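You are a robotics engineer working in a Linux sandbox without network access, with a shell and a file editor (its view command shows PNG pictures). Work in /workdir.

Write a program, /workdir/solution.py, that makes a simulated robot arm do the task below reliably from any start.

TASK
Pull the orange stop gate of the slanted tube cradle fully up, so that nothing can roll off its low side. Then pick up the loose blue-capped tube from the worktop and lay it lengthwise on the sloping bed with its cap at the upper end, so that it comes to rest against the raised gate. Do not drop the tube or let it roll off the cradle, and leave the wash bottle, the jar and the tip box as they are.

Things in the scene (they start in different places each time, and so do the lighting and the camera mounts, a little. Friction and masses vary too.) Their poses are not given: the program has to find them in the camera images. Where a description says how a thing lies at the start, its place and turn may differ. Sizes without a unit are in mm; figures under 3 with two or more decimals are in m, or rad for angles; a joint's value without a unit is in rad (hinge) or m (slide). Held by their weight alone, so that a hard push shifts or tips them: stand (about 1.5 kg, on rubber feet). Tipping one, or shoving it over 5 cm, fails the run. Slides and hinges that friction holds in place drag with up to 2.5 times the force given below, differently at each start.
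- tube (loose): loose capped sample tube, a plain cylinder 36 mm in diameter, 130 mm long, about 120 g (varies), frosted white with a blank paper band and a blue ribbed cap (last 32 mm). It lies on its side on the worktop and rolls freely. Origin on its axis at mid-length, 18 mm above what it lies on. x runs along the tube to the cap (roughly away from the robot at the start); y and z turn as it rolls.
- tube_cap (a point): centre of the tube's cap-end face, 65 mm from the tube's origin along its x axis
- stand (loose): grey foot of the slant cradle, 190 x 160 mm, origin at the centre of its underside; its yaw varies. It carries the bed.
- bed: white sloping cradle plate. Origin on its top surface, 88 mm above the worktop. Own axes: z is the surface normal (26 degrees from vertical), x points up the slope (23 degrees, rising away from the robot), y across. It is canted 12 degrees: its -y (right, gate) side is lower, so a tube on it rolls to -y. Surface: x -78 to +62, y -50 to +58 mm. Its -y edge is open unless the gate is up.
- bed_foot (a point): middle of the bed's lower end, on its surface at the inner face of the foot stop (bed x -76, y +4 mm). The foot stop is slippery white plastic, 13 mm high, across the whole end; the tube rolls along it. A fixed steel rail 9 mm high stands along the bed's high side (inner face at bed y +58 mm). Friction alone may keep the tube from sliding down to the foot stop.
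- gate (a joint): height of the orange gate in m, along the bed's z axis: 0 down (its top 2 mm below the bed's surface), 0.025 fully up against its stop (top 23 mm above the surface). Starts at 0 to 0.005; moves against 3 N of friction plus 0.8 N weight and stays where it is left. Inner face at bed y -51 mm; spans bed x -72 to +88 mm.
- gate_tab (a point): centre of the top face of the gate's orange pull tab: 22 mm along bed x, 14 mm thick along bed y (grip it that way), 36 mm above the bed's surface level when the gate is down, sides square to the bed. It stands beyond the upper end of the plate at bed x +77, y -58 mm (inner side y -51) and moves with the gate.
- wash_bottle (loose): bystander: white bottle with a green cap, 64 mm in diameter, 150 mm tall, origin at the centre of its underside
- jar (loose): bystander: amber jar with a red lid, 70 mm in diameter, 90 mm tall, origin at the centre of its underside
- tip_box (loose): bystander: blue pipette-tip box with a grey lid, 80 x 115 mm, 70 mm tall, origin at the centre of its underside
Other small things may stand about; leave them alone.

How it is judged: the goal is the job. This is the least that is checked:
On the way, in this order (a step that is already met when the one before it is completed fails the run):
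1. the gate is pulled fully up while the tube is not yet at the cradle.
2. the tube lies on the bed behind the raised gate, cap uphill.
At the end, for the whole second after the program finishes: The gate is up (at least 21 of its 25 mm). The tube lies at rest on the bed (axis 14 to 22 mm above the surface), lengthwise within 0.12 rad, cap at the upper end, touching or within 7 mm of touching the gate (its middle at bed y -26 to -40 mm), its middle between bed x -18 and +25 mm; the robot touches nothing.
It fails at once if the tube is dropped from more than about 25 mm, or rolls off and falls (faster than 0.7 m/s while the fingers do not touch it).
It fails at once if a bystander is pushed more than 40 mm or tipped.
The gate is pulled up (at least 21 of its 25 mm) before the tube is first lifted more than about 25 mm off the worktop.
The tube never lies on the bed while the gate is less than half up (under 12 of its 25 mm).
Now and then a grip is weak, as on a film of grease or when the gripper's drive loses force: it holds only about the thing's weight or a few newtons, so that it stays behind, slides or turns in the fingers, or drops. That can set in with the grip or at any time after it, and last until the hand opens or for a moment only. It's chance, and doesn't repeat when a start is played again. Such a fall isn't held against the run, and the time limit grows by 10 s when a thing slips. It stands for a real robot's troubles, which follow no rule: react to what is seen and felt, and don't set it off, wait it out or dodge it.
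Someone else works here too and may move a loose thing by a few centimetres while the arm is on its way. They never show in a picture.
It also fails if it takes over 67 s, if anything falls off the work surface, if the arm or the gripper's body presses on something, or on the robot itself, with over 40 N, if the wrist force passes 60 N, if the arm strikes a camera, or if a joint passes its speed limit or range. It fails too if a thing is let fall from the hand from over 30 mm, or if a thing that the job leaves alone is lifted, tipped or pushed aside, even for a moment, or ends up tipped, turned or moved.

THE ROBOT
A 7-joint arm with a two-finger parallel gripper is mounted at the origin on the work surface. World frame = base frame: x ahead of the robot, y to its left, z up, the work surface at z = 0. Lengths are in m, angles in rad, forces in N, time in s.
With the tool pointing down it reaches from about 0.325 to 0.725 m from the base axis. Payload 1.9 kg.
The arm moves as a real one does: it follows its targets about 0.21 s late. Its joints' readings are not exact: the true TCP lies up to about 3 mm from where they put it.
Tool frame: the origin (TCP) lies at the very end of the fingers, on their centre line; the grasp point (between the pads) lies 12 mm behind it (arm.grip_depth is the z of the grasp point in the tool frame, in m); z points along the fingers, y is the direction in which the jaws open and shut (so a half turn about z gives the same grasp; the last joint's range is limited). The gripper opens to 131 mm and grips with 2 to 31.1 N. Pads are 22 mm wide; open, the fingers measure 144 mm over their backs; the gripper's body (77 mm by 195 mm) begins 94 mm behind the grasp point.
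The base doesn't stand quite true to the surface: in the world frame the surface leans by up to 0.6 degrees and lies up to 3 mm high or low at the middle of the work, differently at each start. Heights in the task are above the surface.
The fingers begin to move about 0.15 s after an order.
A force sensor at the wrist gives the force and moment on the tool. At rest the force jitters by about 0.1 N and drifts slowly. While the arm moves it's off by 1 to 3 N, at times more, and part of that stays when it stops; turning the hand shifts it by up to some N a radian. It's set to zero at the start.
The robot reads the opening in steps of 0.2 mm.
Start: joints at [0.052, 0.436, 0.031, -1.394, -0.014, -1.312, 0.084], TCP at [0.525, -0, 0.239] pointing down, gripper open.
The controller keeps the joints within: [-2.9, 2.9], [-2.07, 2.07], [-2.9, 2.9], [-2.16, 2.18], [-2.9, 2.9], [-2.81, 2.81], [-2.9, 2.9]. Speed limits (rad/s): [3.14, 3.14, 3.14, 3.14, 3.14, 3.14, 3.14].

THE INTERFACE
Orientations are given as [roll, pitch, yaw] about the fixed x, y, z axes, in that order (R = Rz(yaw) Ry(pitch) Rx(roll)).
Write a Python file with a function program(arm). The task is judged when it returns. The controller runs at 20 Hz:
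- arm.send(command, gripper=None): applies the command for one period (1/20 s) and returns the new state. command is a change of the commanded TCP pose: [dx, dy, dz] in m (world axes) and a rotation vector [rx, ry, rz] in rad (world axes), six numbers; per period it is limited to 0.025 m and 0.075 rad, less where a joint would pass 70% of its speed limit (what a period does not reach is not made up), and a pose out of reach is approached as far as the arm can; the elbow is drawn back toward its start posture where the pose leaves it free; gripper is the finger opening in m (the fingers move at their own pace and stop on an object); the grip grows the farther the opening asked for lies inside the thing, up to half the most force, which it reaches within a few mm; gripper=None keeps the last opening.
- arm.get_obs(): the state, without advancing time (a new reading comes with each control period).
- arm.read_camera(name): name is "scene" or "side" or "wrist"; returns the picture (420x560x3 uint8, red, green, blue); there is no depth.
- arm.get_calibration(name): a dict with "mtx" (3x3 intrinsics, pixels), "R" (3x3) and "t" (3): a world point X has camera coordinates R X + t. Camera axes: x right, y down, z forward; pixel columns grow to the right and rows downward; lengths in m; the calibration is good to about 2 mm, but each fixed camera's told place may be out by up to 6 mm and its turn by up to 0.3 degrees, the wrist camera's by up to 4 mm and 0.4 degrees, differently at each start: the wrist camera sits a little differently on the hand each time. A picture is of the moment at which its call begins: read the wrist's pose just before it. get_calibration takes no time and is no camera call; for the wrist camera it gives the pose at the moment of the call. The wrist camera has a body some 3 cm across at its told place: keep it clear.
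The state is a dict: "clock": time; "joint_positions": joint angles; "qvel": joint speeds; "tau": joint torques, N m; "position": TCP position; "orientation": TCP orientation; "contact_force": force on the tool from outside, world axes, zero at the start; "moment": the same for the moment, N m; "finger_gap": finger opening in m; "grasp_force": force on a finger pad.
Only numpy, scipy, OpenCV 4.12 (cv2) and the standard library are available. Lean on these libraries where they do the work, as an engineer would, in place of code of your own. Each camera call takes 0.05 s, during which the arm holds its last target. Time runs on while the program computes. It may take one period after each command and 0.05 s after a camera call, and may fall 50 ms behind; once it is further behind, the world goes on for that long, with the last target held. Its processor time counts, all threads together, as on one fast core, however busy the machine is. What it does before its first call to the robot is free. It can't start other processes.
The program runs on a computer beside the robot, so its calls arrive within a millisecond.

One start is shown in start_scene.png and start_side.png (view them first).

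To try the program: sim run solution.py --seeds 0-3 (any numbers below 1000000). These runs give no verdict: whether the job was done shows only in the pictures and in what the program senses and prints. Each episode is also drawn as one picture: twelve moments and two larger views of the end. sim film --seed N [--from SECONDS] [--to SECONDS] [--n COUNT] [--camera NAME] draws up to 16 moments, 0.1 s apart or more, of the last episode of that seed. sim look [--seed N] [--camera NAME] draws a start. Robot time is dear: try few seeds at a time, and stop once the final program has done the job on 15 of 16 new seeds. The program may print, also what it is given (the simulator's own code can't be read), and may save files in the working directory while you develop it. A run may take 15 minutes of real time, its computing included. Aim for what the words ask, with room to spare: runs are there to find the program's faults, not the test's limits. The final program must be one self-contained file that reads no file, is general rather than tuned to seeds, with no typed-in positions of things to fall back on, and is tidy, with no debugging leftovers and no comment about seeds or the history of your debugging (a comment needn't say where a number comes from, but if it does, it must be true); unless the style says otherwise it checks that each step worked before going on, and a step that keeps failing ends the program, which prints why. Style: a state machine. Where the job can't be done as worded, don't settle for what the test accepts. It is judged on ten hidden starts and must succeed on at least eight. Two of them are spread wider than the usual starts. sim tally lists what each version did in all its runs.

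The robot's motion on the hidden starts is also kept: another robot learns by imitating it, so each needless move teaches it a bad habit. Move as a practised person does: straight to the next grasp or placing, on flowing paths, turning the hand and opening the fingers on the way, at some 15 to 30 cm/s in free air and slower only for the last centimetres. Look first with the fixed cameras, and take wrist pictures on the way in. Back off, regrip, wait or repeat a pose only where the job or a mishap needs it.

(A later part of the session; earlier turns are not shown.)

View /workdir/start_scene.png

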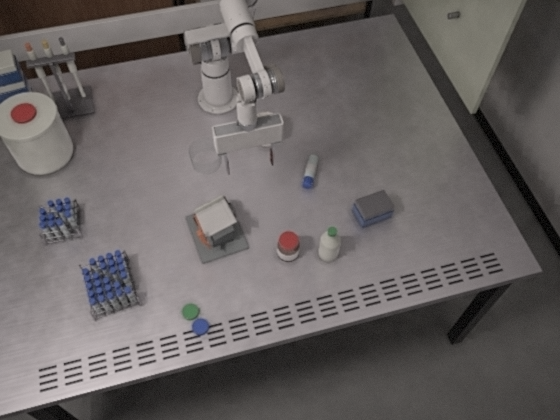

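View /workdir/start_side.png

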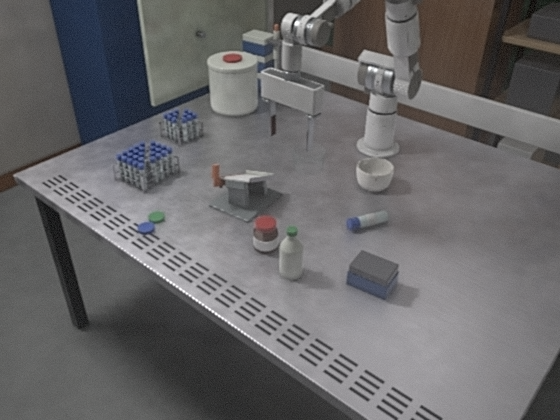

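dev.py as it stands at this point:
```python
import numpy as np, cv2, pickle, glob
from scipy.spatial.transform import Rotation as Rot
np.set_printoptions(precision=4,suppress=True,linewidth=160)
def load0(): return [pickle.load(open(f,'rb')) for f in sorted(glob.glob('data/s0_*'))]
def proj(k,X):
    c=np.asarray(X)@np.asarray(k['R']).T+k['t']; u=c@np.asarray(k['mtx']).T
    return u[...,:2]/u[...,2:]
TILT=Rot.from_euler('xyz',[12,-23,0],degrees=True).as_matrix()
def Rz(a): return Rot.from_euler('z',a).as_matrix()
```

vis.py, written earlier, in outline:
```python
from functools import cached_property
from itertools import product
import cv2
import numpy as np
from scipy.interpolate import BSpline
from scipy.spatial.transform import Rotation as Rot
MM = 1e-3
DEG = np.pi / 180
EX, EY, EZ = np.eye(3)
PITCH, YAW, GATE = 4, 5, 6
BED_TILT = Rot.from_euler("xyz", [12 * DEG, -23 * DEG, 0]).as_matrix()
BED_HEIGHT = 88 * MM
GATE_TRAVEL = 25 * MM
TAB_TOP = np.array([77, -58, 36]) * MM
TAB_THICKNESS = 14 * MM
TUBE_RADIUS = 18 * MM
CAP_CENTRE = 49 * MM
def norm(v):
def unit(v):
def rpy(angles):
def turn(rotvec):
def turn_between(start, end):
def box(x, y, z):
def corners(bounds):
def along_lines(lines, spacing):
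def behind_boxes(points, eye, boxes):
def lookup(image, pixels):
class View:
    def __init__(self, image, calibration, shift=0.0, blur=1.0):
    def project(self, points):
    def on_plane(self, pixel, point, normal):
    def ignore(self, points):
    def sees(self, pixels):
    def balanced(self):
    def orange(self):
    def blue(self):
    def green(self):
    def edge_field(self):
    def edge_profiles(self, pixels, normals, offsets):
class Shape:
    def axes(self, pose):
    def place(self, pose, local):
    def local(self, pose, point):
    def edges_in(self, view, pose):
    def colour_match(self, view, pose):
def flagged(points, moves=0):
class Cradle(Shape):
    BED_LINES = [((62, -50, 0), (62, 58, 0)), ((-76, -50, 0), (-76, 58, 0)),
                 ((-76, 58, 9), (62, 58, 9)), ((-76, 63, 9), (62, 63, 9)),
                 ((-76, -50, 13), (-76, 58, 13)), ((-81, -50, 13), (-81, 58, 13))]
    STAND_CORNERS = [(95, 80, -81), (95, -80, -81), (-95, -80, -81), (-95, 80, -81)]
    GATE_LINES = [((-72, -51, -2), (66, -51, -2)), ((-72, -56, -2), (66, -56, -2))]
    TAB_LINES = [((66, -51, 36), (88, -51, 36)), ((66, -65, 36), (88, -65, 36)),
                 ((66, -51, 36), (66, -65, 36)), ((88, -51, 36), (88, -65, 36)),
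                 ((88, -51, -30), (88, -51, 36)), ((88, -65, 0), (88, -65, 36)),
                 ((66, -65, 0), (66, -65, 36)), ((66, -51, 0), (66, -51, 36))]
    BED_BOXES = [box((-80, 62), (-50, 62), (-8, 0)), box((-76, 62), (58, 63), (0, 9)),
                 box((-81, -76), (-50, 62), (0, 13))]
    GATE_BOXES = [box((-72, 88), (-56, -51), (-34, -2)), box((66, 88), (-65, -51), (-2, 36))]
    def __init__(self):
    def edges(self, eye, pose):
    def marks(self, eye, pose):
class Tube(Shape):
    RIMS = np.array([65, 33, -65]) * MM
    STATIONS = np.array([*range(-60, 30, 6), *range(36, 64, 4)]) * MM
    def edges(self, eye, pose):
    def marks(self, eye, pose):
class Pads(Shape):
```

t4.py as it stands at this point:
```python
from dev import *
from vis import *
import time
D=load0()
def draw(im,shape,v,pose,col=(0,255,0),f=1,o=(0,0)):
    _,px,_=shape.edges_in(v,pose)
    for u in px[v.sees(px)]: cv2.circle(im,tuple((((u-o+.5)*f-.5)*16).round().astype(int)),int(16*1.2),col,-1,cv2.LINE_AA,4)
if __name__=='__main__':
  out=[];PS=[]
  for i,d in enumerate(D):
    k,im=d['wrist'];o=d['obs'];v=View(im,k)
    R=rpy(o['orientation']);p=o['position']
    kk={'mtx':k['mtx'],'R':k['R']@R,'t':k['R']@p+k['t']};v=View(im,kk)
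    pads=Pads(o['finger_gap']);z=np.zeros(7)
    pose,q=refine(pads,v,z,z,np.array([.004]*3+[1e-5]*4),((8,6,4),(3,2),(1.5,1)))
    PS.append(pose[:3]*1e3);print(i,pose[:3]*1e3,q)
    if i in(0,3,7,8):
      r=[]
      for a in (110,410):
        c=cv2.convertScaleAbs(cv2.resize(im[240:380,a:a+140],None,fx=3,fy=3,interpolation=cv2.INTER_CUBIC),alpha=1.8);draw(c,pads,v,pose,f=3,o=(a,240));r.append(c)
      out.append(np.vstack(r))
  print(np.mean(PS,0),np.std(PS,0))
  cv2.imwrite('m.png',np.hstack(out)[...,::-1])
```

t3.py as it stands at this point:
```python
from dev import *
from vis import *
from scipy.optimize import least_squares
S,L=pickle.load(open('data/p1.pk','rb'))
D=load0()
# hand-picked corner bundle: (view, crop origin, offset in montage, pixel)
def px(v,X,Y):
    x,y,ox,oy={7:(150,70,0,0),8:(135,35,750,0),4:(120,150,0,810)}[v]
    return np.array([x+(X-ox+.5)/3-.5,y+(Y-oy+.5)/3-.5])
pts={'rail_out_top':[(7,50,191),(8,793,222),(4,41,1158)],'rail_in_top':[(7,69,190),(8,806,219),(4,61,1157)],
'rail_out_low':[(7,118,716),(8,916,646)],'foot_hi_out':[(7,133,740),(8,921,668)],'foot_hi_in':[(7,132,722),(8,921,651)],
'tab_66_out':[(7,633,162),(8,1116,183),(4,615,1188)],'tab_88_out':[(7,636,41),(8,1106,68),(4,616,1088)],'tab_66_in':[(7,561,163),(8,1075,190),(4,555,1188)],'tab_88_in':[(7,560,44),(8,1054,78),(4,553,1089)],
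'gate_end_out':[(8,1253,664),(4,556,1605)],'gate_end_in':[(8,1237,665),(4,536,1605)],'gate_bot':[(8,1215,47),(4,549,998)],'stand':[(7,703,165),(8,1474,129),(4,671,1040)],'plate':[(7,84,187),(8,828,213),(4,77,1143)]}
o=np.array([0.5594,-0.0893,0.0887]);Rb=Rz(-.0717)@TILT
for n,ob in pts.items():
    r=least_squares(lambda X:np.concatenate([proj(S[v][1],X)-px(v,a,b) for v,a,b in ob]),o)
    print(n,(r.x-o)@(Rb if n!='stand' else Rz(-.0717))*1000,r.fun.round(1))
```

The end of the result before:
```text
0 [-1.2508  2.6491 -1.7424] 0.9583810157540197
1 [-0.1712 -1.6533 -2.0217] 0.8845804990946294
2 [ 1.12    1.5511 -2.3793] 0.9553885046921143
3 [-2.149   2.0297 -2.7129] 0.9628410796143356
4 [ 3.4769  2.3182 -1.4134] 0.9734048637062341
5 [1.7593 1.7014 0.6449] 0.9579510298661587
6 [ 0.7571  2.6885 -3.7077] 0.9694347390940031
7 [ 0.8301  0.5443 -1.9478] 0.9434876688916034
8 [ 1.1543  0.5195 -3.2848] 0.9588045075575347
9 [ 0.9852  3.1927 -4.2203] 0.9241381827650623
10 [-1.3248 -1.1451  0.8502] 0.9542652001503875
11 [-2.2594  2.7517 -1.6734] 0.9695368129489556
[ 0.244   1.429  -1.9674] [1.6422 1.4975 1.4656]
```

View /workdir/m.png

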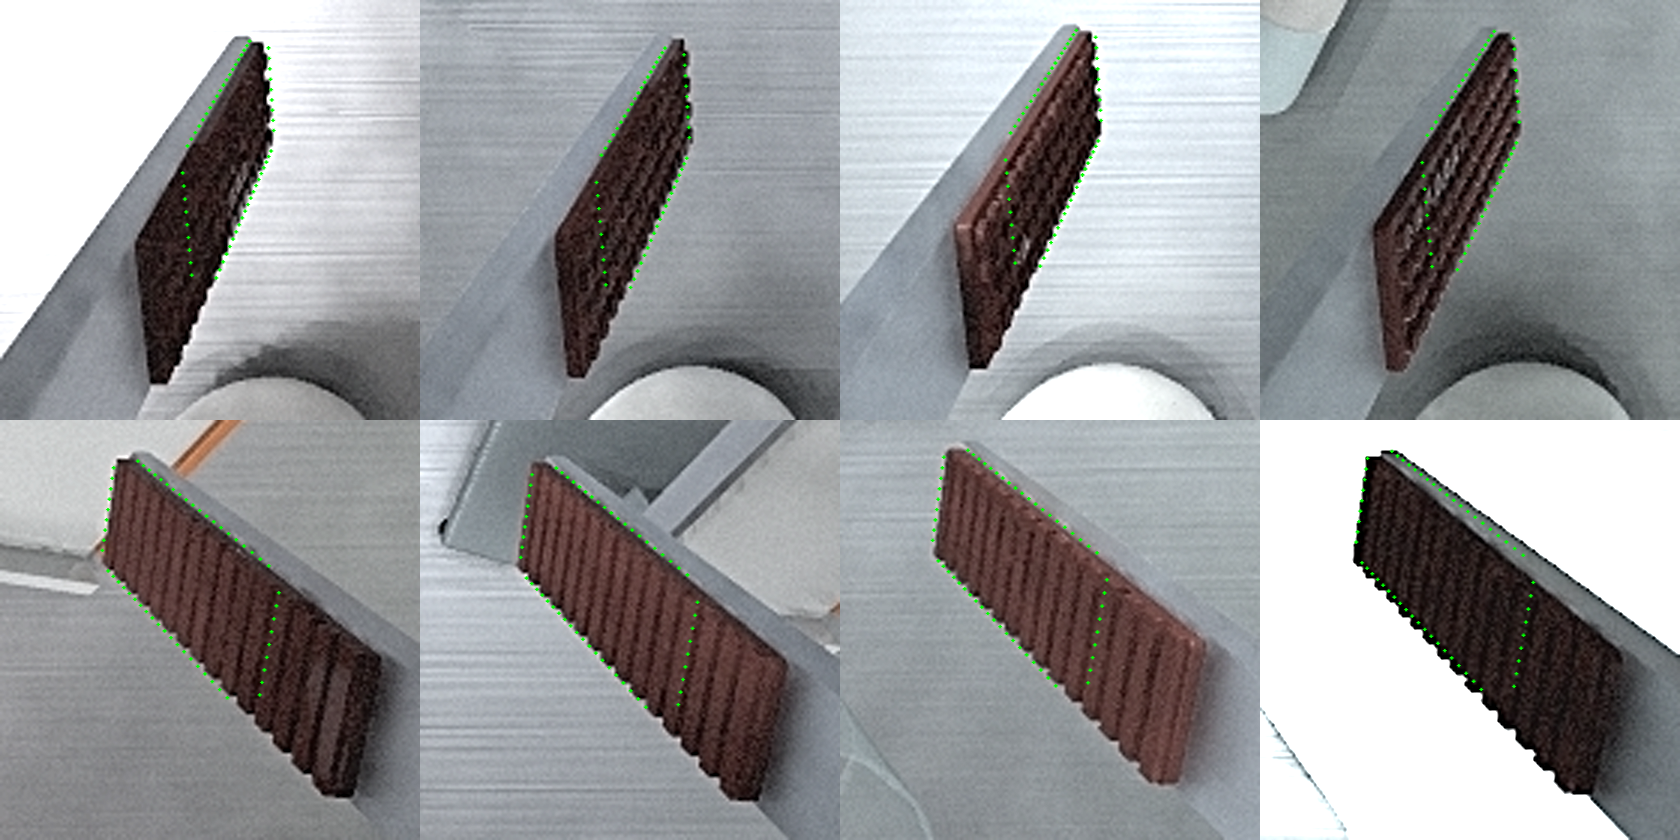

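```bash
cd /workdir; cat > t5.py <<'E'
from dev import *
from vis import *
from t4 import draw
from scipy.optimize import least_squares
D=load0();S,L=pickle.load(open('data/p1.pk','rb'))
def resid(shape,v,pose,w=1.5):
    pts,px,n=shape.edges_in(v,pose);off=np.arange(-6,7.);c=v.edge_profiles(px,n,off);m=np.zeros(len(px))
    for _ in range(6):
        p=c*np.exp(-.5*((off-m[:,None])/w)**2);m=p@off/(p.sum(1)+1e-9)
    return pts,px+m[:,None]*n,n,v.sees(px)&(p.sum(1)>.004)
class P2(Pads):
    def __init__(s,gap,d):
        w,t,l,w2=d;lines=[];s.ids=[]
        for side in (-1,1):
            face,back=side*gap/2/MM,side*(gap/2/MM+t)
            lines+=[((w,back,-2),(w,back,-l+3)),((-w2,face,-2),(-w2,face,-l+3)),((-8,face,0),(8,face,0)),((-8,back,-l),(8,back,-l))]
        pts=[np.linspace(a,b,n) for (a,b),n in zip(np.array(lines),[24,24,10,10]*2)]
        s.points=flagged(np.concatenate(pts)*MM);s.tangents=np.concatenate([np.tile(unit(p[1]-p[0]),(len(p),1)) for p in pts])
def tv(o,k,im):
    R=rpy(o['orientation']);p=o['position']
    return View(np.repeat(np.minimum(im[...,1:2],70),3,2),{'mtx':k['mtx'],'R':k['R']@R,'t':k['R']@p+k['t']})
V=[(tv(d['obs'],*d['wrist']),d['obs']['finger_gap'],i) for i,d in enumerate(D)]+[(tv(*S[j]),S[j][0]['finger_gap'],6) for j in (2,4,11)]
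dim=np.array([10.5,2.5,62,10.5]);z=np.zeros(7)
for it in range(3):
    M=[];P=np.zeros((12,7))
    for v,g,i in V:
        pads=P2(g,dim);pose,q=refine(pads,v,z,z,np.array([.004]*3+[1e-5]*4),((8,6,4),(3,2),(1.5,1)));P[i]=pose
        M.append(resid(pads,v,pose))
    def f(x):
        r=[]
        for (v,g,i),(_,u,n,ok) in zip(V,M):
            pads=P2(g,x[:4]);r.append(((v.project(pads.points[:,:3]+x[4+3*i:7+3*i]*MM)-u)*n).sum(1)[ok])
        return np.concatenate(r+[[(x[0]-x[3])*100]])
    r=least_squares(f,np.r_[dim,P[:,:3].ravel()*1e3],loss='soft_l1');dim=r.x[:4];T=r.x[4:].reshape(-1,3)
    print(dim,T.mean(0),T.std(0),r.fun.std())
print(T.round(1))
for (v,g,i),(_,u,n,ok) in zip(V,M):
    e=((v.project(P2(g,dim).points[:,:3]+T[i]*MM)-u)*n).sum(1)
    print(i,round(g,3),np.array([np.median(a) for a in np.split(e,np.cumsum([24,24,10,10]*2)[:-1])]).round(1))
E
python3 t5.py
```

```text
[10.2961  1.6909 63.082  10.2961] [ 0.7126  1.2154 -2.5348] [1.6368 1.4533 1.9699] 1.6434399420881955
[10.2866  1.6987 63.0767 10.2865] [ 0.718   1.2083 -2.5172] [1.6358 1.4437 1.8825] 1.6705039720220853
[10.2827  1.706  63.1069 10.2827] [ 0.7132  1.2117 -2.5026] [1.6362 1.4441 1.8959] 1.6787199715299654
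[[-0.6  2.5 -3.6]
 [ 0.1 -1.5 -2.2]
 [ 1.4  1.5 -4.2]
 [-1.6  1.9 -2.4]
 [ 4.   2.2 -1.1]
 [ 2.8  0.9  2.2]
 [ 1.6  2.6 -5.2]
 [ 1.1  0.5 -3.5]
 [ 0.5 -0.2 -3.7]
 [ 1.5  3.  -3.9]
 [-0.8 -1.1 -1. ]
 [-1.5  2.3 -1.5]]
0 0.131 [-0.2 -0.1 -0.1 -0.1  0.   0.  -0.8  0.1]
1 0.131 [-0.3 -0.3  0.  -1.  -0.3  0.   0.9 -1.4]
2 0.131 [-1.4  0.3 -0.1 -0.5 -0.2  0.1 -0.6  0.1]
3 0.131 [ 0.1  0.1  0.9  0.  -0.1  0.3  0.1  0.1]
4 0.131 [ 0.1  0.1  0.9  0.1  0.   0.1 -0.   0.2]
5 0.131 [-1.9  1.4  0.2 -0.8 -0.1 -0.1  2.1 -1.2]
6 0.131 [-0.1  0.3 -0.3 -0.8  0.3  0.6 -0.2  0.5]
7 0.131 [-3.1  0.5  0.  -1.2 -0.2 -0.1 -0.2 -0.3]
8 0.131 [-0.1  0.6  1.2  0.2  0.   0.4  0.7  0.2]
9 0.131 [ 0.1  0.   0.8 -0.1 -0.1  0.1  1.3 -0.4]
10 0.131 [ 0.   0.1  0.1  0.1 -0.1  0.2 -1.2  1.8]
11 0.131 [-0.5  1.5  1.4  0.1 -0.   0.1  1.2 -0.5]
6 0.06 [  1.2  -0.8   0.1  -1.7  -0.4   0.3   0.1 -12.4]
6 0.036 [ -4.2  -4.2   1.9   5.5  -0.7   0.3   0.1 -12.3]
6 0.07 [ 1.6 -0.4  0.4 -1.9 -0.4  0.4 -0.1  1.7]
```

```bash
cd /workdir; python3 -c "
from dev import *
D=load0();out=[]
for d in D:
    im=d['wrist'][1];f=im.astype(np.float32);grey=np.median(f[::12,::12].reshape(-1,3),0);f*=grey.mean()/grey
    f=cv2.GaussianBlur(f,(0,0),.7);r,g,b=cv2.split(f)
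    m=np.clip((2*r-g-b)/(r+g+b+10)/.3,0,1)*255
    out.append(np.vstack([np.hstack([x[240:380,140:220],x[240:380,425:545]]) for x in (np.dstack([m]*3),im*1.5)]))
cv2.imwrite('m.png',cv2.resize(np.clip(np.vstack([np.hstack(out[4*i:4*i+4]) for i in range(3)]),0,255).astype(np.uint8)[...,::-1],None,fx=2,fy=2))
"
```

View /workdir/m.png

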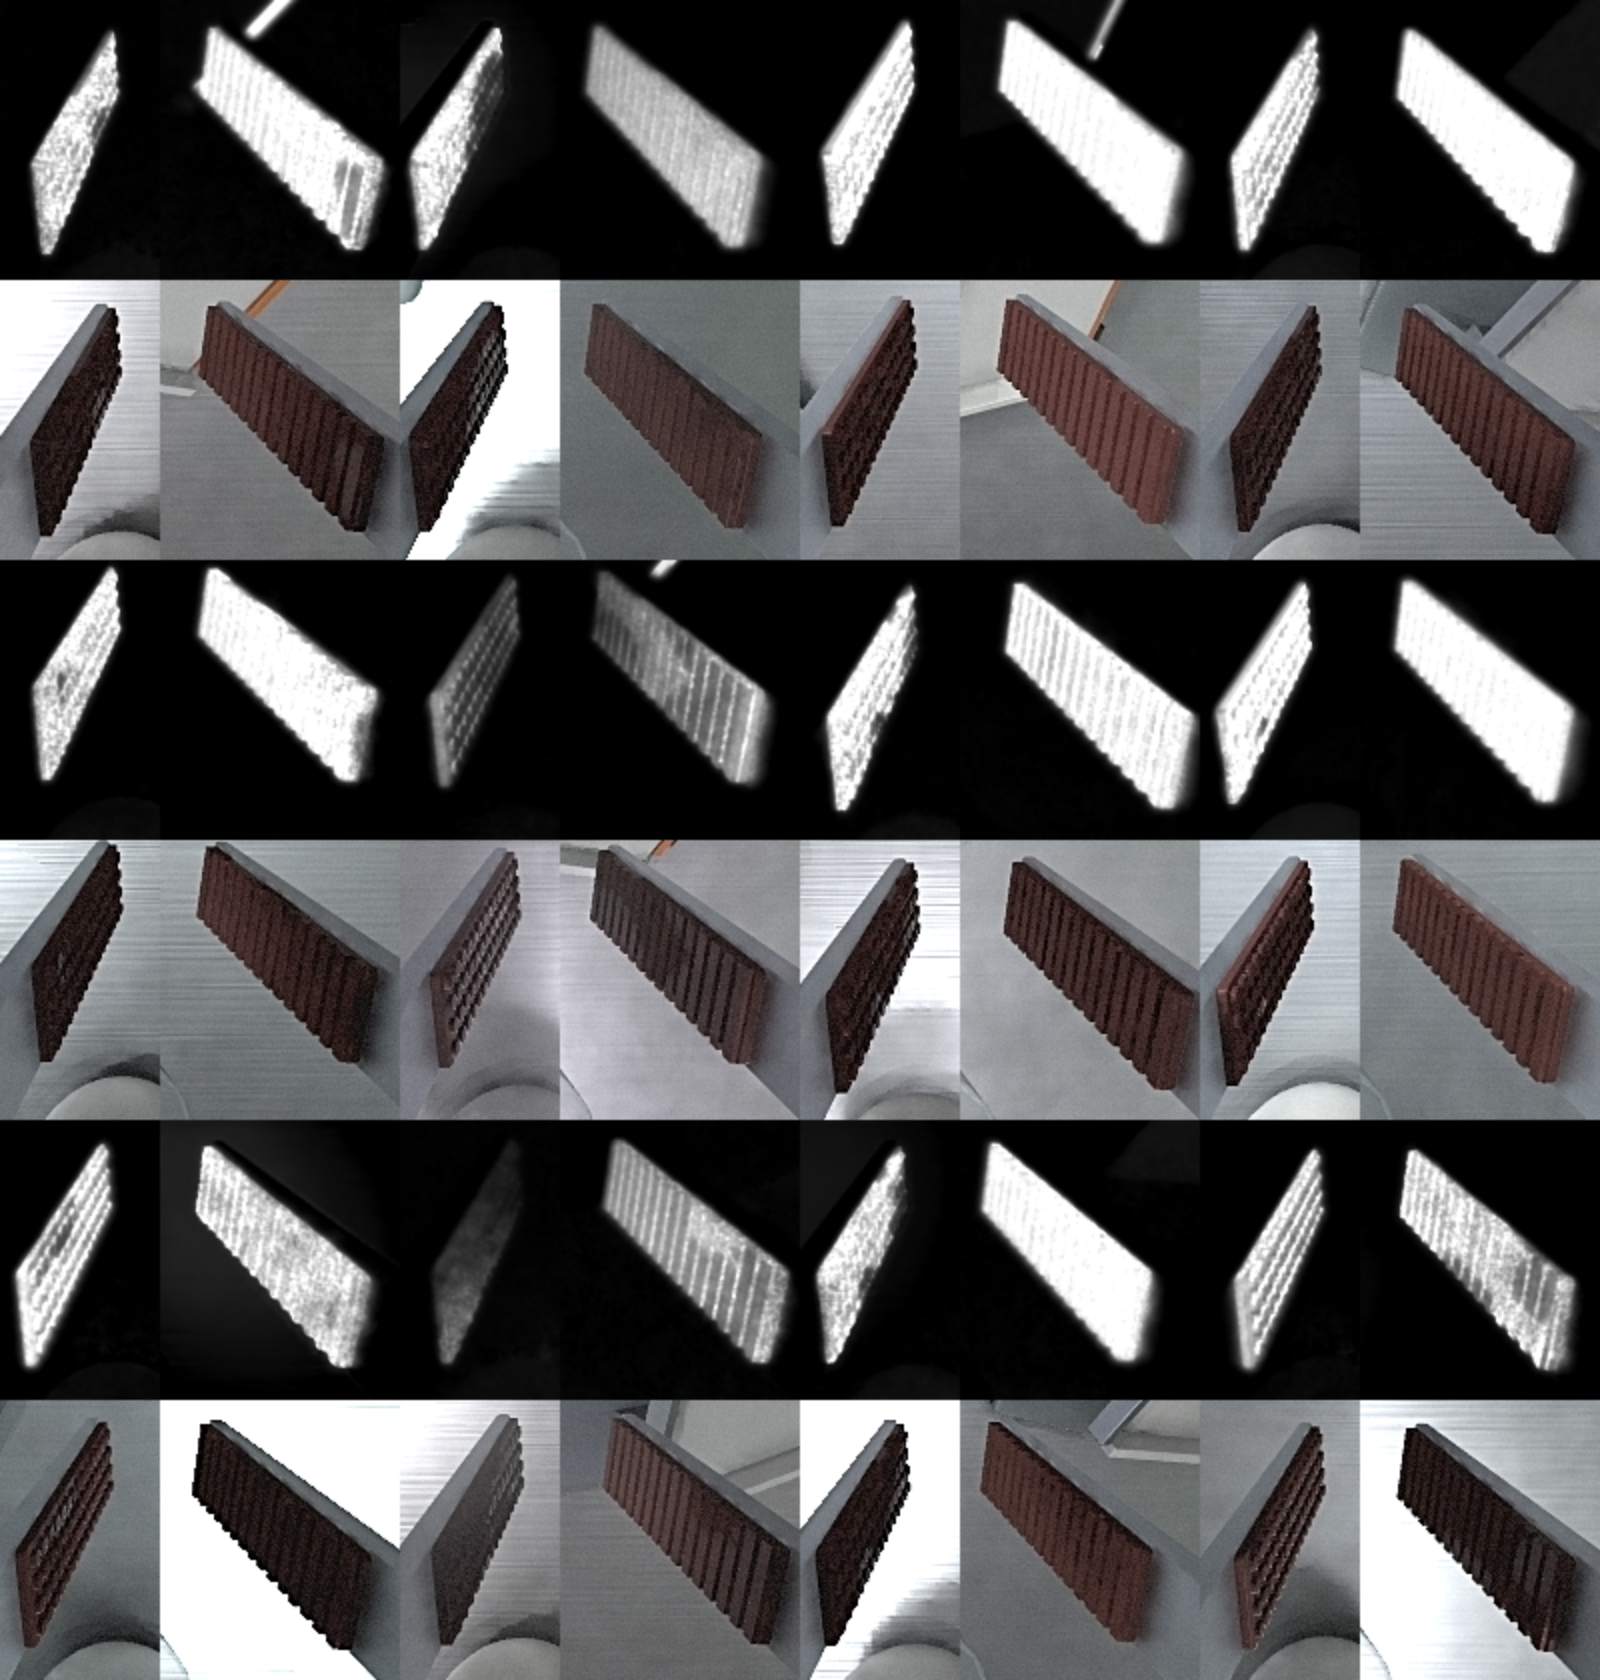

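```bash
cd /workdir; sed -i 's|View(np.repeat(np.minimum(im\[...,1:2\],70),3,2),|View((np.log(im+12.)*60-140).astype(np.uint8),|; s|+\[V*(tv(\*S\[j\]).*||; s|+\[(tv(\*S\[j\]).*||; s|((8,6,4),(3,2),(1.5,1))|((8,6,4),(3,2),(1.5,1),(1,1))|' t5.py; python3 t5.py
cat > t6.py <<'E'
from dev import *
from vis import *
from t4 import draw
import time
S,L=pickle.load(open('data/p1.pk','rb'))
def wv(o,k,im,shift):
    R=rpy(o['orientation']);p=o['position'];v=View(im,k,R@shift,2.0);g=o['finger_gap']/2/MM
    for s in(-1,1):
        v.ignore(p+np.vstack([corners(box((-13,13),(s*(g-1.5),s*(g+8)),(1,0))),corners(box((-14,14),(s*(g-1.5),s*(g+14)),(-105,-104)))])@R.T)
        v.ignore(p+corners(box((-10,18),(s*(g-3),s*(g+42)),(-108,-98)))@R.T)
    return v
if __name__=='__main__':
  pose=np.array([0.5656,-0.0847,.088,0,0,-6*DEG,.0025]);out=[]
  tube=np.array([.53,.215,.018,0,0,.2,0])
  for i,s in enumerate(S):
    t0=time.process_time()
    v=wv(*s,-np.array([.0016,.0026,-.004]))
    p1,sc=search(CRADLE,[v],[pose+np.eye(7)[5]*a*DEG for a in(-8,-4,0,4,8)],grid(.048,.004))
    t1=time.process_time()
    e=p1.copy();e[2:5]=.088,0,0;e[6]=.0025
    p2,q=refine(CRADLE,v,p1,e,np.array([.02,.02,.005,.008,.008,.1,.01]))
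    t2=time.process_time()
    print(i,round(sc,2),p1[[0,1,5]],p2*[1e3,1e3,1e3,1/DEG,1/DEG,1/DEG,1e3],round(q,2),round(CRADLE.colour_match(v,p2),2),round(t1-t0,3),round(t2-t1,3))
    p3,sc=search(TUBE,[v],[tube+np.eye(7)[5]*a*DEG for a in range(-20,21,8)],grid(.048,.004))
    p4,q=refine(TUBE,v,p3,p3,np.array([.02,.02,.005,1e-5,.01,.2,1e-5]))
    print('     tube',round(sc,2),p4*[1e3,1e3,1e3,1/DEG,1/DEG,1/DEG,1e3],round(q,2),round(TUBE.colour_match(v,p4),2))
    if i in (0,2,4,6,8,12):
        im=cv2.resize((s[2]*(0.6+.7*v.clear[...,None])).clip(0,255).astype(np.uint8),None,fx=1.5,fy=1.5,interpolation=cv2.INTER_CUBIC);draw(im,CRADLE,v,p2,f=1.5);draw(im,TUBE,v,p4,f=1.5);out.append(im)
  cv2.imwrite('m.png',np.vstack([np.hstack(out[2*i:2*i+2]) for i in range(3)])[...,::-1])
E
python3 t6.py
```

View /workdir/m.png

```text
[10.346   1.4726 63.3376 10.346 ] [ 0.7807  1.1728 -2.5162] [1.6082 1.4224 1.9442] 0.8111989595665337
[10.3699  1.3893 63.6878 10.3699] [ 0.8197  1.1643 -2.4376] [1.6093 1.4083 1.9451] 0.8710259001969378
[10.3892  1.3472 63.7611 10.3892] [ 0.8362  1.1659 -2.486 ] [1.6106 1.4065 1.9203] 0.8815046858298377
[[-0.5  2.4 -3.4]
 [ 0.1 -1.4 -3. ]
 [ 1.6  1.5 -4. ]
 [-1.4  1.8 -2.3]
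 [ 4.1  2.1 -1. ]
 [ 2.8  1.   2.3]
 [ 1.6  2.5 -5.4]
 [ 1.2  0.6 -3.2]
 [ 0.7 -0.4 -3.7]
 [ 1.7  2.9 -3.8]
 [-0.6 -1.2 -0.7]
 [-1.4  2.2 -1.8]]
0 0.131 [-0.  -0.3  0.1 -0.4 -0.  -0.1 -0.5  0. ]
1 0.131 [ 0.1 -0.2  0.3 -0.5 -0.2  0.1 -0.2  0.2]
2 0.131 [-1.8  0.3  0.  -0.9 -0.3  0.1 -0.2 -0.4]
3 0.131 [ 0.2  0.   1.   0.  -0.1  0.4  0.6 -0.1]
4 0.131 [ 0.2 -0.   1.   0.   0.   0.   0.1  0.2]
5 0.131 [-1.4  1.2  0.2 -1.6 -0.2 -0.1  2.1 -1.3]
6 0.131 [ 0.1 -0.2  0.4 -0.4 -0.1  0.2 -0.2 -0.3]
7 0.131 [-2.9  0.5  0.1 -1.7 -0.4 -0.  -0.1 -0.6]
8 0.131 [-0.3  1.8  1.3  0.5  0.   0.3  1.1  0.2]
9 0.131 [ 0.4 -0.3  1.  -0.3  0.  -0.   2.5 -0.4]
10 0.131 [ 0.1 -0.3  0.3 -0.5 -0.1  0.1 -0.8  0.1]
11 0.131 [-0.3  1.6  1.5  0.3 -0.   0.2  0.8 -0.1]
0 1.15 [ 0.5616 -0.0847 -0.1047] [559.019  -79.9532  91.9089  -1.6191  -0.3786  -5.2498   4.8438] 0.88 1.0 0.018 0.003
     tube 1.14 [504.3157 228.6289  12.8761  -0.      -0.281    8.3166   0.    ] 0.89 1.0
1 1.07 [ 0.5616 -0.0847 -0.1047] [558.6259 -83.4911  87.4781   0.0391   0.4848  -4.7493   5.6525] 0.89 1.01 0.013 0.003
     tube 1.18 [504.1198 229.2856  12.9527   0.      -0.1349   8.372    0.    ] 0.92 1.0
2 1.03 [ 0.5616 -0.0847 -0.1047] [557.9008 -83.5161  88.2981  -0.3177   0.5377  -4.6715   5.736 ] 0.92 0.99 0.01 0.003
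     tube 0.98 [504.7062 230.2299  13.0335   0.      -0.1484   8.0127   0.    ] 0.95 1.0
3 0.73 [ 0.5576 -0.0887 -0.0349] [557.8716 -83.5756  88.3398  -0.3278   0.5482  -4.5141   6.5559] 0.9 0.94 0.012 0.003
     tube 0.93 [504.7889 229.6289  13.7935   0.      -0.1122   7.9371   0.    ] 0.96 1.0
4 0.64 [ 0.5576 -0.0847 -0.1047] [557.7306 -83.4379  88.1675  -0.4348   0.5245  -4.7261   5.1844] 0.91 0.99 0.012 0.003
     tube 0.27 [516.3441 214.8394  17.6053  -0.       0.0047   7.6093   0.    ] 0.86 0.0
5 0.45 [ 0.5576 -0.0887 -0.1047] [557.1455 -87.305   94.601   -0.2212   0.6782  -4.7547   0.0406] 0.72 0.95 0.011 0.002
     tube 0.36 [507.2534 220.6115  18.1147   0.       0.0222  -0.7312   0.    ] 0.81 0.57
6 0.83 [ 0.5576 -0.0847 -0.1047] [557.7178 -83.8084  89.0354  -0.0218   0.5782  -4.8817   3.9925] 0.86 1.0 0.01 0.003
     tube 0.74 [504.8944 228.8964  14.3752  -0.      -0.0364   7.974    0.    ] 0.94 1.0
7 0.88 [ 0.5576 -0.0847 -0.1047] [557.5159 -83.5024  88.8762  -0.0247   0.5317  -5.0113  -0.3659] 0.89 1.0 0.011 0.003
     tube 1.22 [505.0303 229.9896  14.5446  -0.      -0.0936   8.1045   0.    ] 0.96 1.0
8 1.16 [ 0.5616 -0.0807 -0.1047] [558.1112 -81.2593  89.0464  -0.4759   0.5718  -4.9457   2.7023] 0.92 0.99 0.011 0.003
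     tube 1.14 [505.0738 234.0169  15.0976   0.      -0.0067   8.4392   0.    ] 0.96 1.0
9 1.06 [ 0.5616 -0.0807 -0.1047] [557.9492 -82.5728  88.6984  -0.1987   0.544   -4.6002   5.9894] 0.83 1.0 0.011 0.003
     tube 1.19 [504.8712 231.7914  14.6033  -0.      -0.1532   8.2119   0.    ] 0.95 1.0
10 0.41 [ 0.5576 -0.0847 -0.1047] [558.4479 -83.5374  88.6159   0.4235   0.5817  -4.7737   1.8378] 0.88 0.31 0.011 0.002
     tube 1.09 [504.8427 226.4713  13.2245   0.      -0.2687   8.6828   0.    ] 0.83 1.0
11 0.24 [ 0.5616 -0.0807 -0.0349] [557.2522 -84.6972  86.6734   0.4858  -0.1029  -4.5778   2.5   ] 0.85 0.0 0.011 0.002
     tube 1.11 [505.0423 225.7696  13.1325   0.      -0.3479   8.7375   0.    ] 0.86 1.0
12 0.01 [ 0.5456 -0.0847 -0.2443] [545.6 -84.7  88.    0.    0.  -14.    2.5] 0.0 0.0 0.012 0.0
     tube 1.19 [506.2257 223.2673  15.6592   0.      -0.4362   9.3551   0.    ] 0.91 1.0
```

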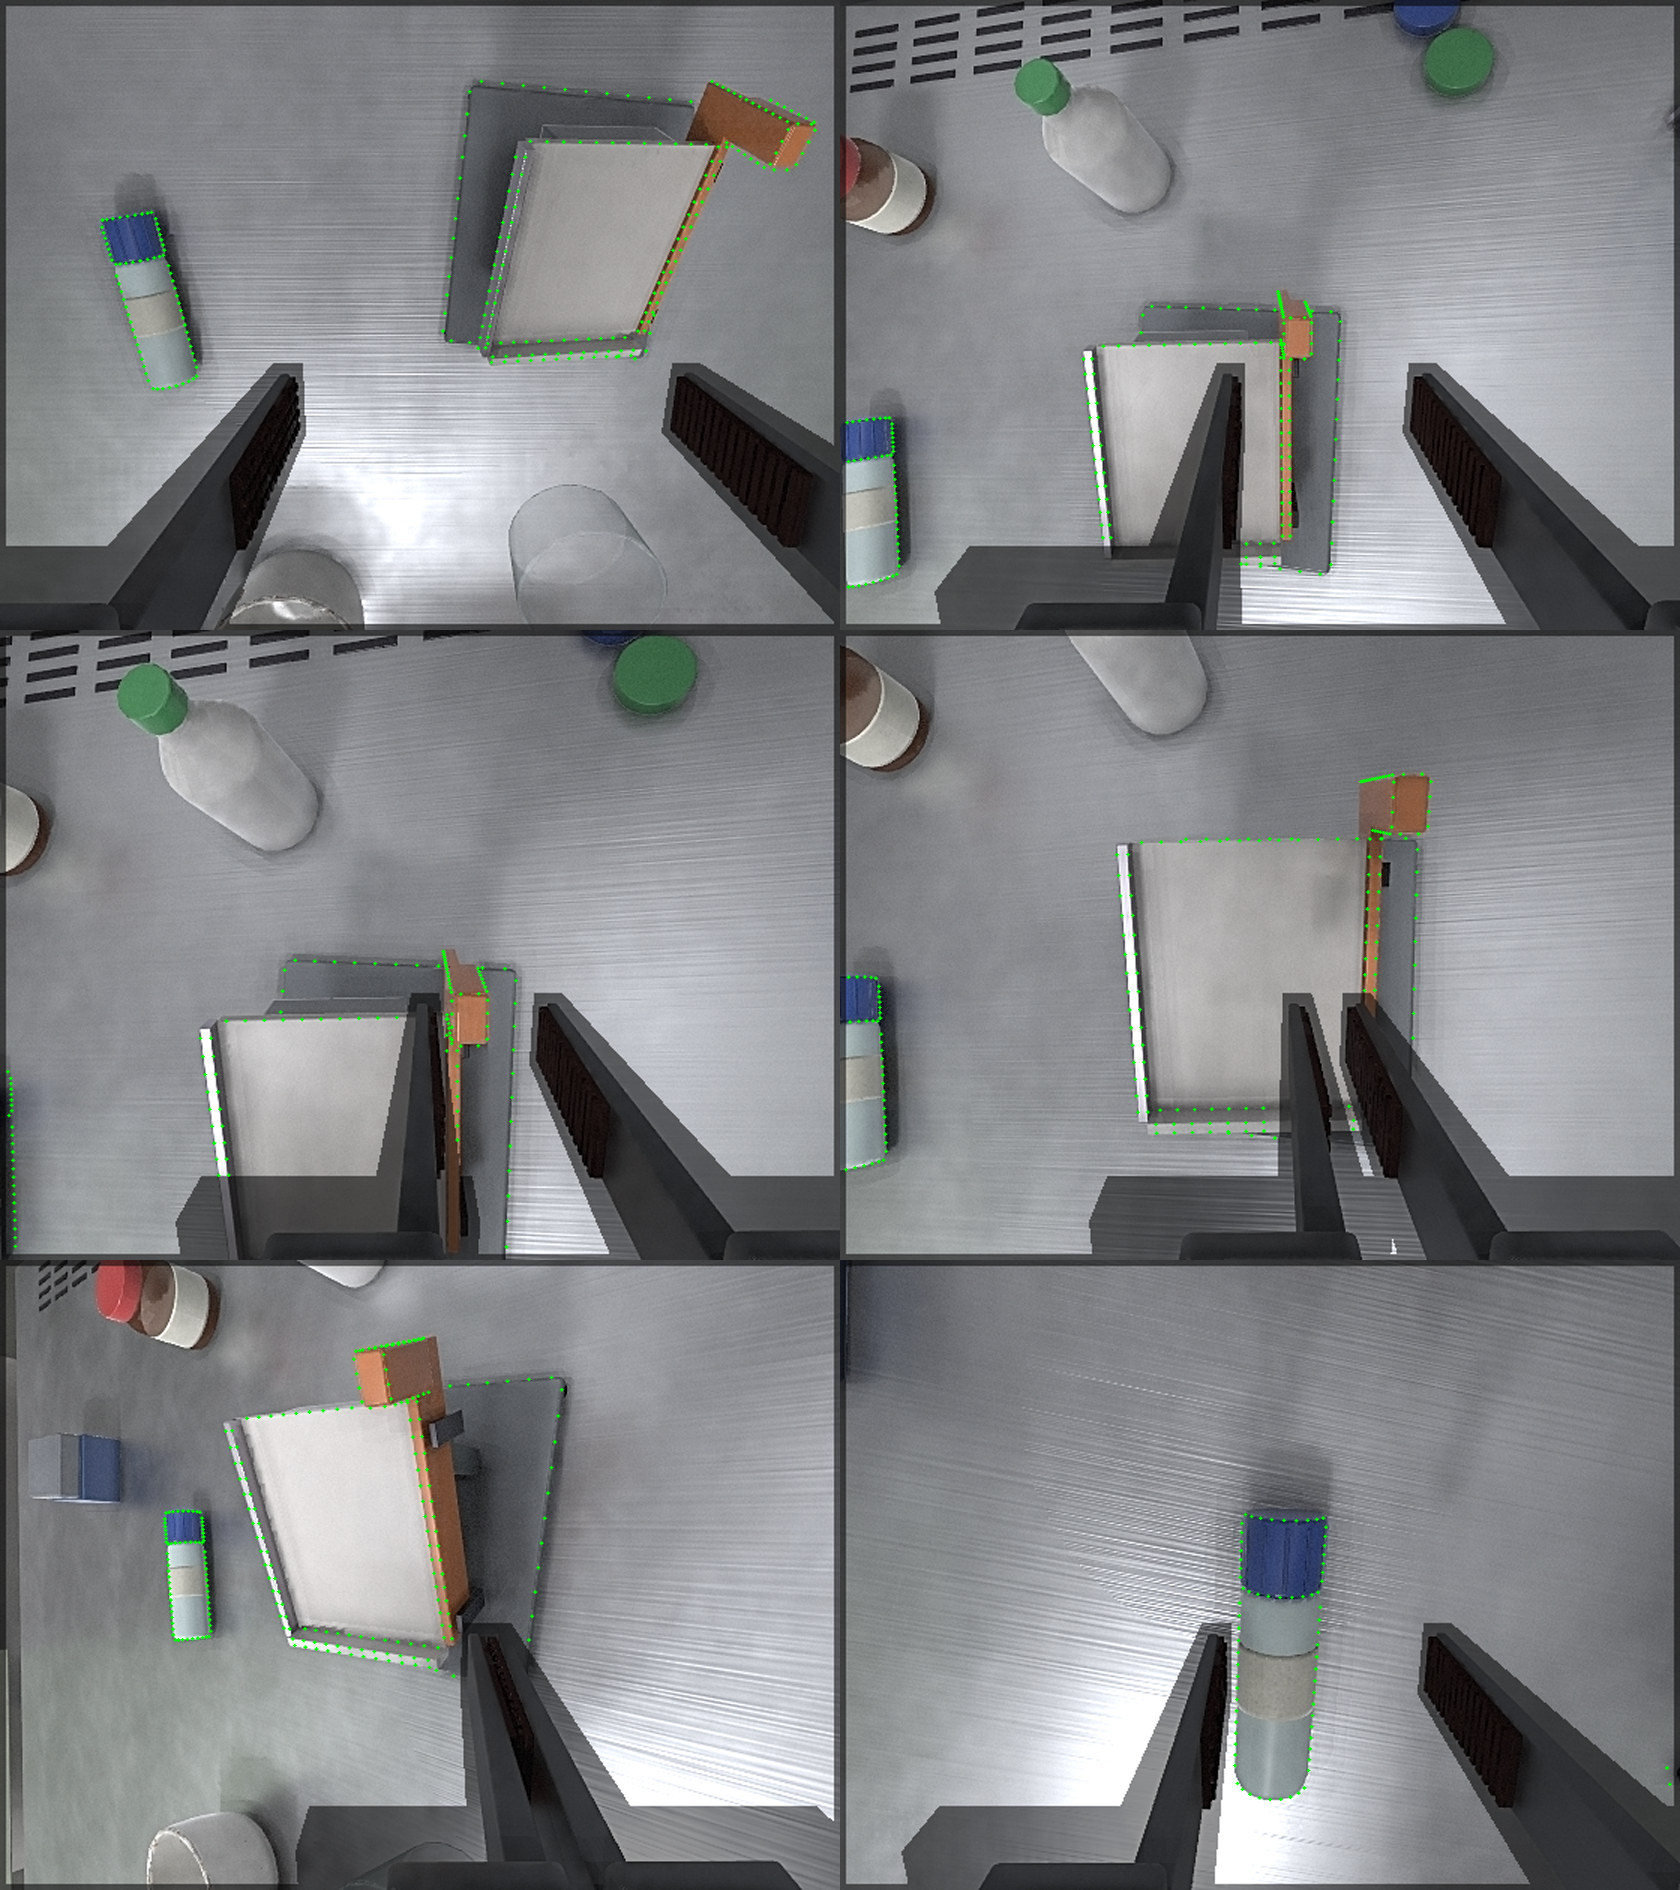

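```bash
cd /workdir; cat > t7.py <<'E'
from dev import *
from vis import *
from t6 import wv
from scipy.optimize import least_squares
S,L=pickle.load(open('data/p1.pk','rb'))
def resid(shape,v,pose,w=1.3):
    pts,px,n=shape.edges_in(v,pose);off=np.arange(-6,7.);c=v.edge_profiles(px,n,off);m=np.zeros(len(px))
    for ww in (2,2,1.5,1.5,1,1,1,1):
        p=c*np.exp(-.5*((off-m[:,None])/ww)**2);m=p@off/(p.sum(1)+1e-9)
    ok=v.sees(px)&(p.sum(1)>.004)
    return pts[ok],(px+m[:,None]*n)[ok],n[ok]
sh=-np.array([.0016,.0026,-.004])
cr=np.array([.5578,-.0835,.0883,0,.5*DEG,-4.7*DEG,.005]);tu=np.array([.505,.229,.015,0,0,8.2*DEG,0])
M=[]
for i,s in enumerate(S):
    v=wv(*s,sh)
    if i<11:
        p,q=refine(CRADLE,v,cr,cr,np.array([.005,.005,.003,.004,.004,.1,.001]),((3,2),(1.5,1,1)));M.append((i,0,*resid(CRADLE,v,p)))
    if i not in(4,5):
        p,_=search(TUBE,[v],[tu],grid(.012,.002));p,q=refine(TUBE,v,p,p,np.array([.02,.02,.005,1e-5,.01,.2,1e-5]));M.append((i,1,*resid(TUBE,v,p)))
names=dict(k1=0,f=1,cx=0,cy=0,rail=63,railh=9,foot=-81,gate=-56,sz=-81,sx=95,sy=80,rb=18,rc=18,capx=33,endx=-65,topx=65,edge=62)
def model(pts,kind,d):
    p=pts.copy()*[1e3,1e3,1e3,1];eq=lambda a,b:np.abs(a-b)<1e-3
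    if kind==0:
        q=p.copy();st=eq((q[:,:3]@BED_TILT.T)[:,2],-81)
        p[eq(q[:,1],63),1]=d['rail'];p[eq(q[:,0],-81),0]=d['foot'];p[eq(q[:,1],-56),1]=d['gate'];p[eq(q[:,2],9)&(q[:,3]==0),2]=d['railh'];p[eq(q[:,0],62),0]=d['edge']
        p[st,:3]=((q[st,:3]@BED_TILT.T)*[d['sx']/95,d['sy']/80,d['sz']/-81])@BED_TILT
    else:
        q=p.copy();p[:,1:3]*=np.where(q[:,:1]>32,d['rc'],d['rb'])/18
        p[eq(q[:,0],33),0]=d['capx'];p[eq(q[:,0],-65),0]=d['endx'];p[eq(q[:,0],65),0]=d['topx']
    return p/[1e3,1e3,1e3,1]
def run(free,pv=.0007):
  def f(x):
    d=dict(names);d.update(zip(free,x[20:20+len(free)]));r=[];dv=x[20+len(free):].reshape(-1,3)
    for i,kind,pts,u,n in M:
        o,k,_=S[i];R=rpy(o['orientation']);eye=-k['R'].T@k['t']+R@x[14:17]+dv[i]
        c=((CRADLE,TUBE)[kind].place(x[7*kind:7*kind+7],model(pts,kind,d))-eye)@k['R'].T@turn(x[17:20]).T
        c=c[:,:2]/c[:,2:];c=c*(1+d['k1']*(c**2).sum(1,keepdims=True))*d['f']*k['mtx'][0,0]+k['mtx'][:2,2]+[d['cx'],d['cy']]
        r.append(((c-u)*n).sum(1))
    return np.concatenate(r+[x[[10,13]]*1e3,(x[14:17]-sh)/.002,x[17:20]/.005,dv.ravel()/pv])
  r=least_squares(f,np.r_[cr,tu,sh,0,0,0,[names[k] for k in free],np.zeros(39)],loss='soft_l1',f_scale=.5,x_scale='jac',max_nfev=40)
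  x=r.x;print('cost',round(r.cost),np.median(np.abs(r.fun)).round(2),dict(zip(free,x[20:].round(3).tolist())));print(x[:7]*[1e3,1e3,1e3,57.3,57.3,57.3,1e3],x[7:14]*[1e3,1e3,1e3,57.3,57.3,57.3,1e3],x[14:17]*1e3,x[17:20]*57.3,'dv',x[20+len(free):].reshape(-1,3).std(0)*1e3)
g=['rail','foot','gate','sz','sx','sy','rb','rc','capx','endx','topx','edge']
run([]);run(g);run(g+['k1']);run(g+['k1','f']);run(g+['k1','f','cx','cy'])
E
python3 t7.py
```

```text
cost 652 0.53 {}
[556.8243 -84.2594  88.8947  -0.1223   0.7428  -4.9283   4.2739] [504.0379 226.6601  17.7256   0.       0.3949   8.678   -0.    ] [-1.6997 -1.4689  2.6725] [ 0.1449  0.0708 -0.1423] dv [0.4705 1.3764 0.8823]
cost 514 0.34 {'rail': 62.094, 'foot': -82.017, 'gate': -57.544, 'sz': -82.458, 'sx': 94.427, 'sy': 80.395, 'rb': 17.728, 'rc': 17.73, 'capx': 70.029, 'endx': -25.745, 'topx': 102.272, 'edge': 62.201}
[558.4691 -82.7082  89.4303  -0.052    0.2877  -5.1283   3.3787] [469.276  220.0659  19.8154   0.       0.5345   8.7863  -0.    ] [-1.1647 -2.6326  3.321 ] [-0.0416  0.0747 -0.1816] dv [0.3662 0.8147 0.4311]
cost 514 0.33 {'rail': 62.094, 'foot': -82.018, 'gate': -57.543, 'sz': -82.459, 'sx': 94.428, 'sy': 80.397, 'rb': 17.731, 'rc': 17.734, 'capx': 65.583, 'endx': -30.187, 'topx': 97.824, 'edge': 62.2, 'k1': -0.0}
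[558.4854 -82.7032  89.4102  -0.0543   0.2869  -5.1254   3.3809] [473.6711 220.7243  19.7708   0.       0.5306   8.7871   0.    ] [-1.1644 -2.6501  3.356 ] [-0.0422  0.072  -0.1783] dv [0.3676 0.8085 0.4356]
cost 513 0.34 {'rail': 62.107, 'foot': -82.007, 'gate': -57.574, 'sz': -82.352, 'sx': 94.534, 'sy': 80.45, 'rb': 17.727, 'rc': 17.726, 'capx': 75.441, 'endx': -20.4, 'topx': 107.698, 'edge': 62.257, 'k1': 0.0, 'f': 0.996}
[558.3993 -82.6885  89.8364  -0.1213   0.292   -5.1531   3.305 ] [463.9749 219.3764  20.4043   0.       0.5492   8.7765   0.    ] [-1.3496 -2.9669  3.9855] [-0.0371  0.0273 -0.1987] dv [0.406  0.7848 0.5189]
cost 512 0.33 {'rail': 62.104, 'foot': -81.975, 'gate': -57.557, 'sz': -82.312, 'sx': 94.468, 'sy': 80.413, 'rb': 17.712, 'rc': 17.708, 'capx': 91.384, 'endx': -4.45, 'topx': 123.673, 'edge': 62.243, 'k1': -0.0, 'f': 0.995, 'cx': -0.397, 'cy': -1.688}
[559.178  -82.9682  89.8489  -0.1666   0.2571  -5.1549   3.2341] [448.8605 216.5891  20.3179   0.       0.4549   8.8276  -0.    ] [-0.5911 -2.9118  4.4585] [-0.2768  0.0503 -0.1917] dv [0.4437 0.7338 0.5914]
```

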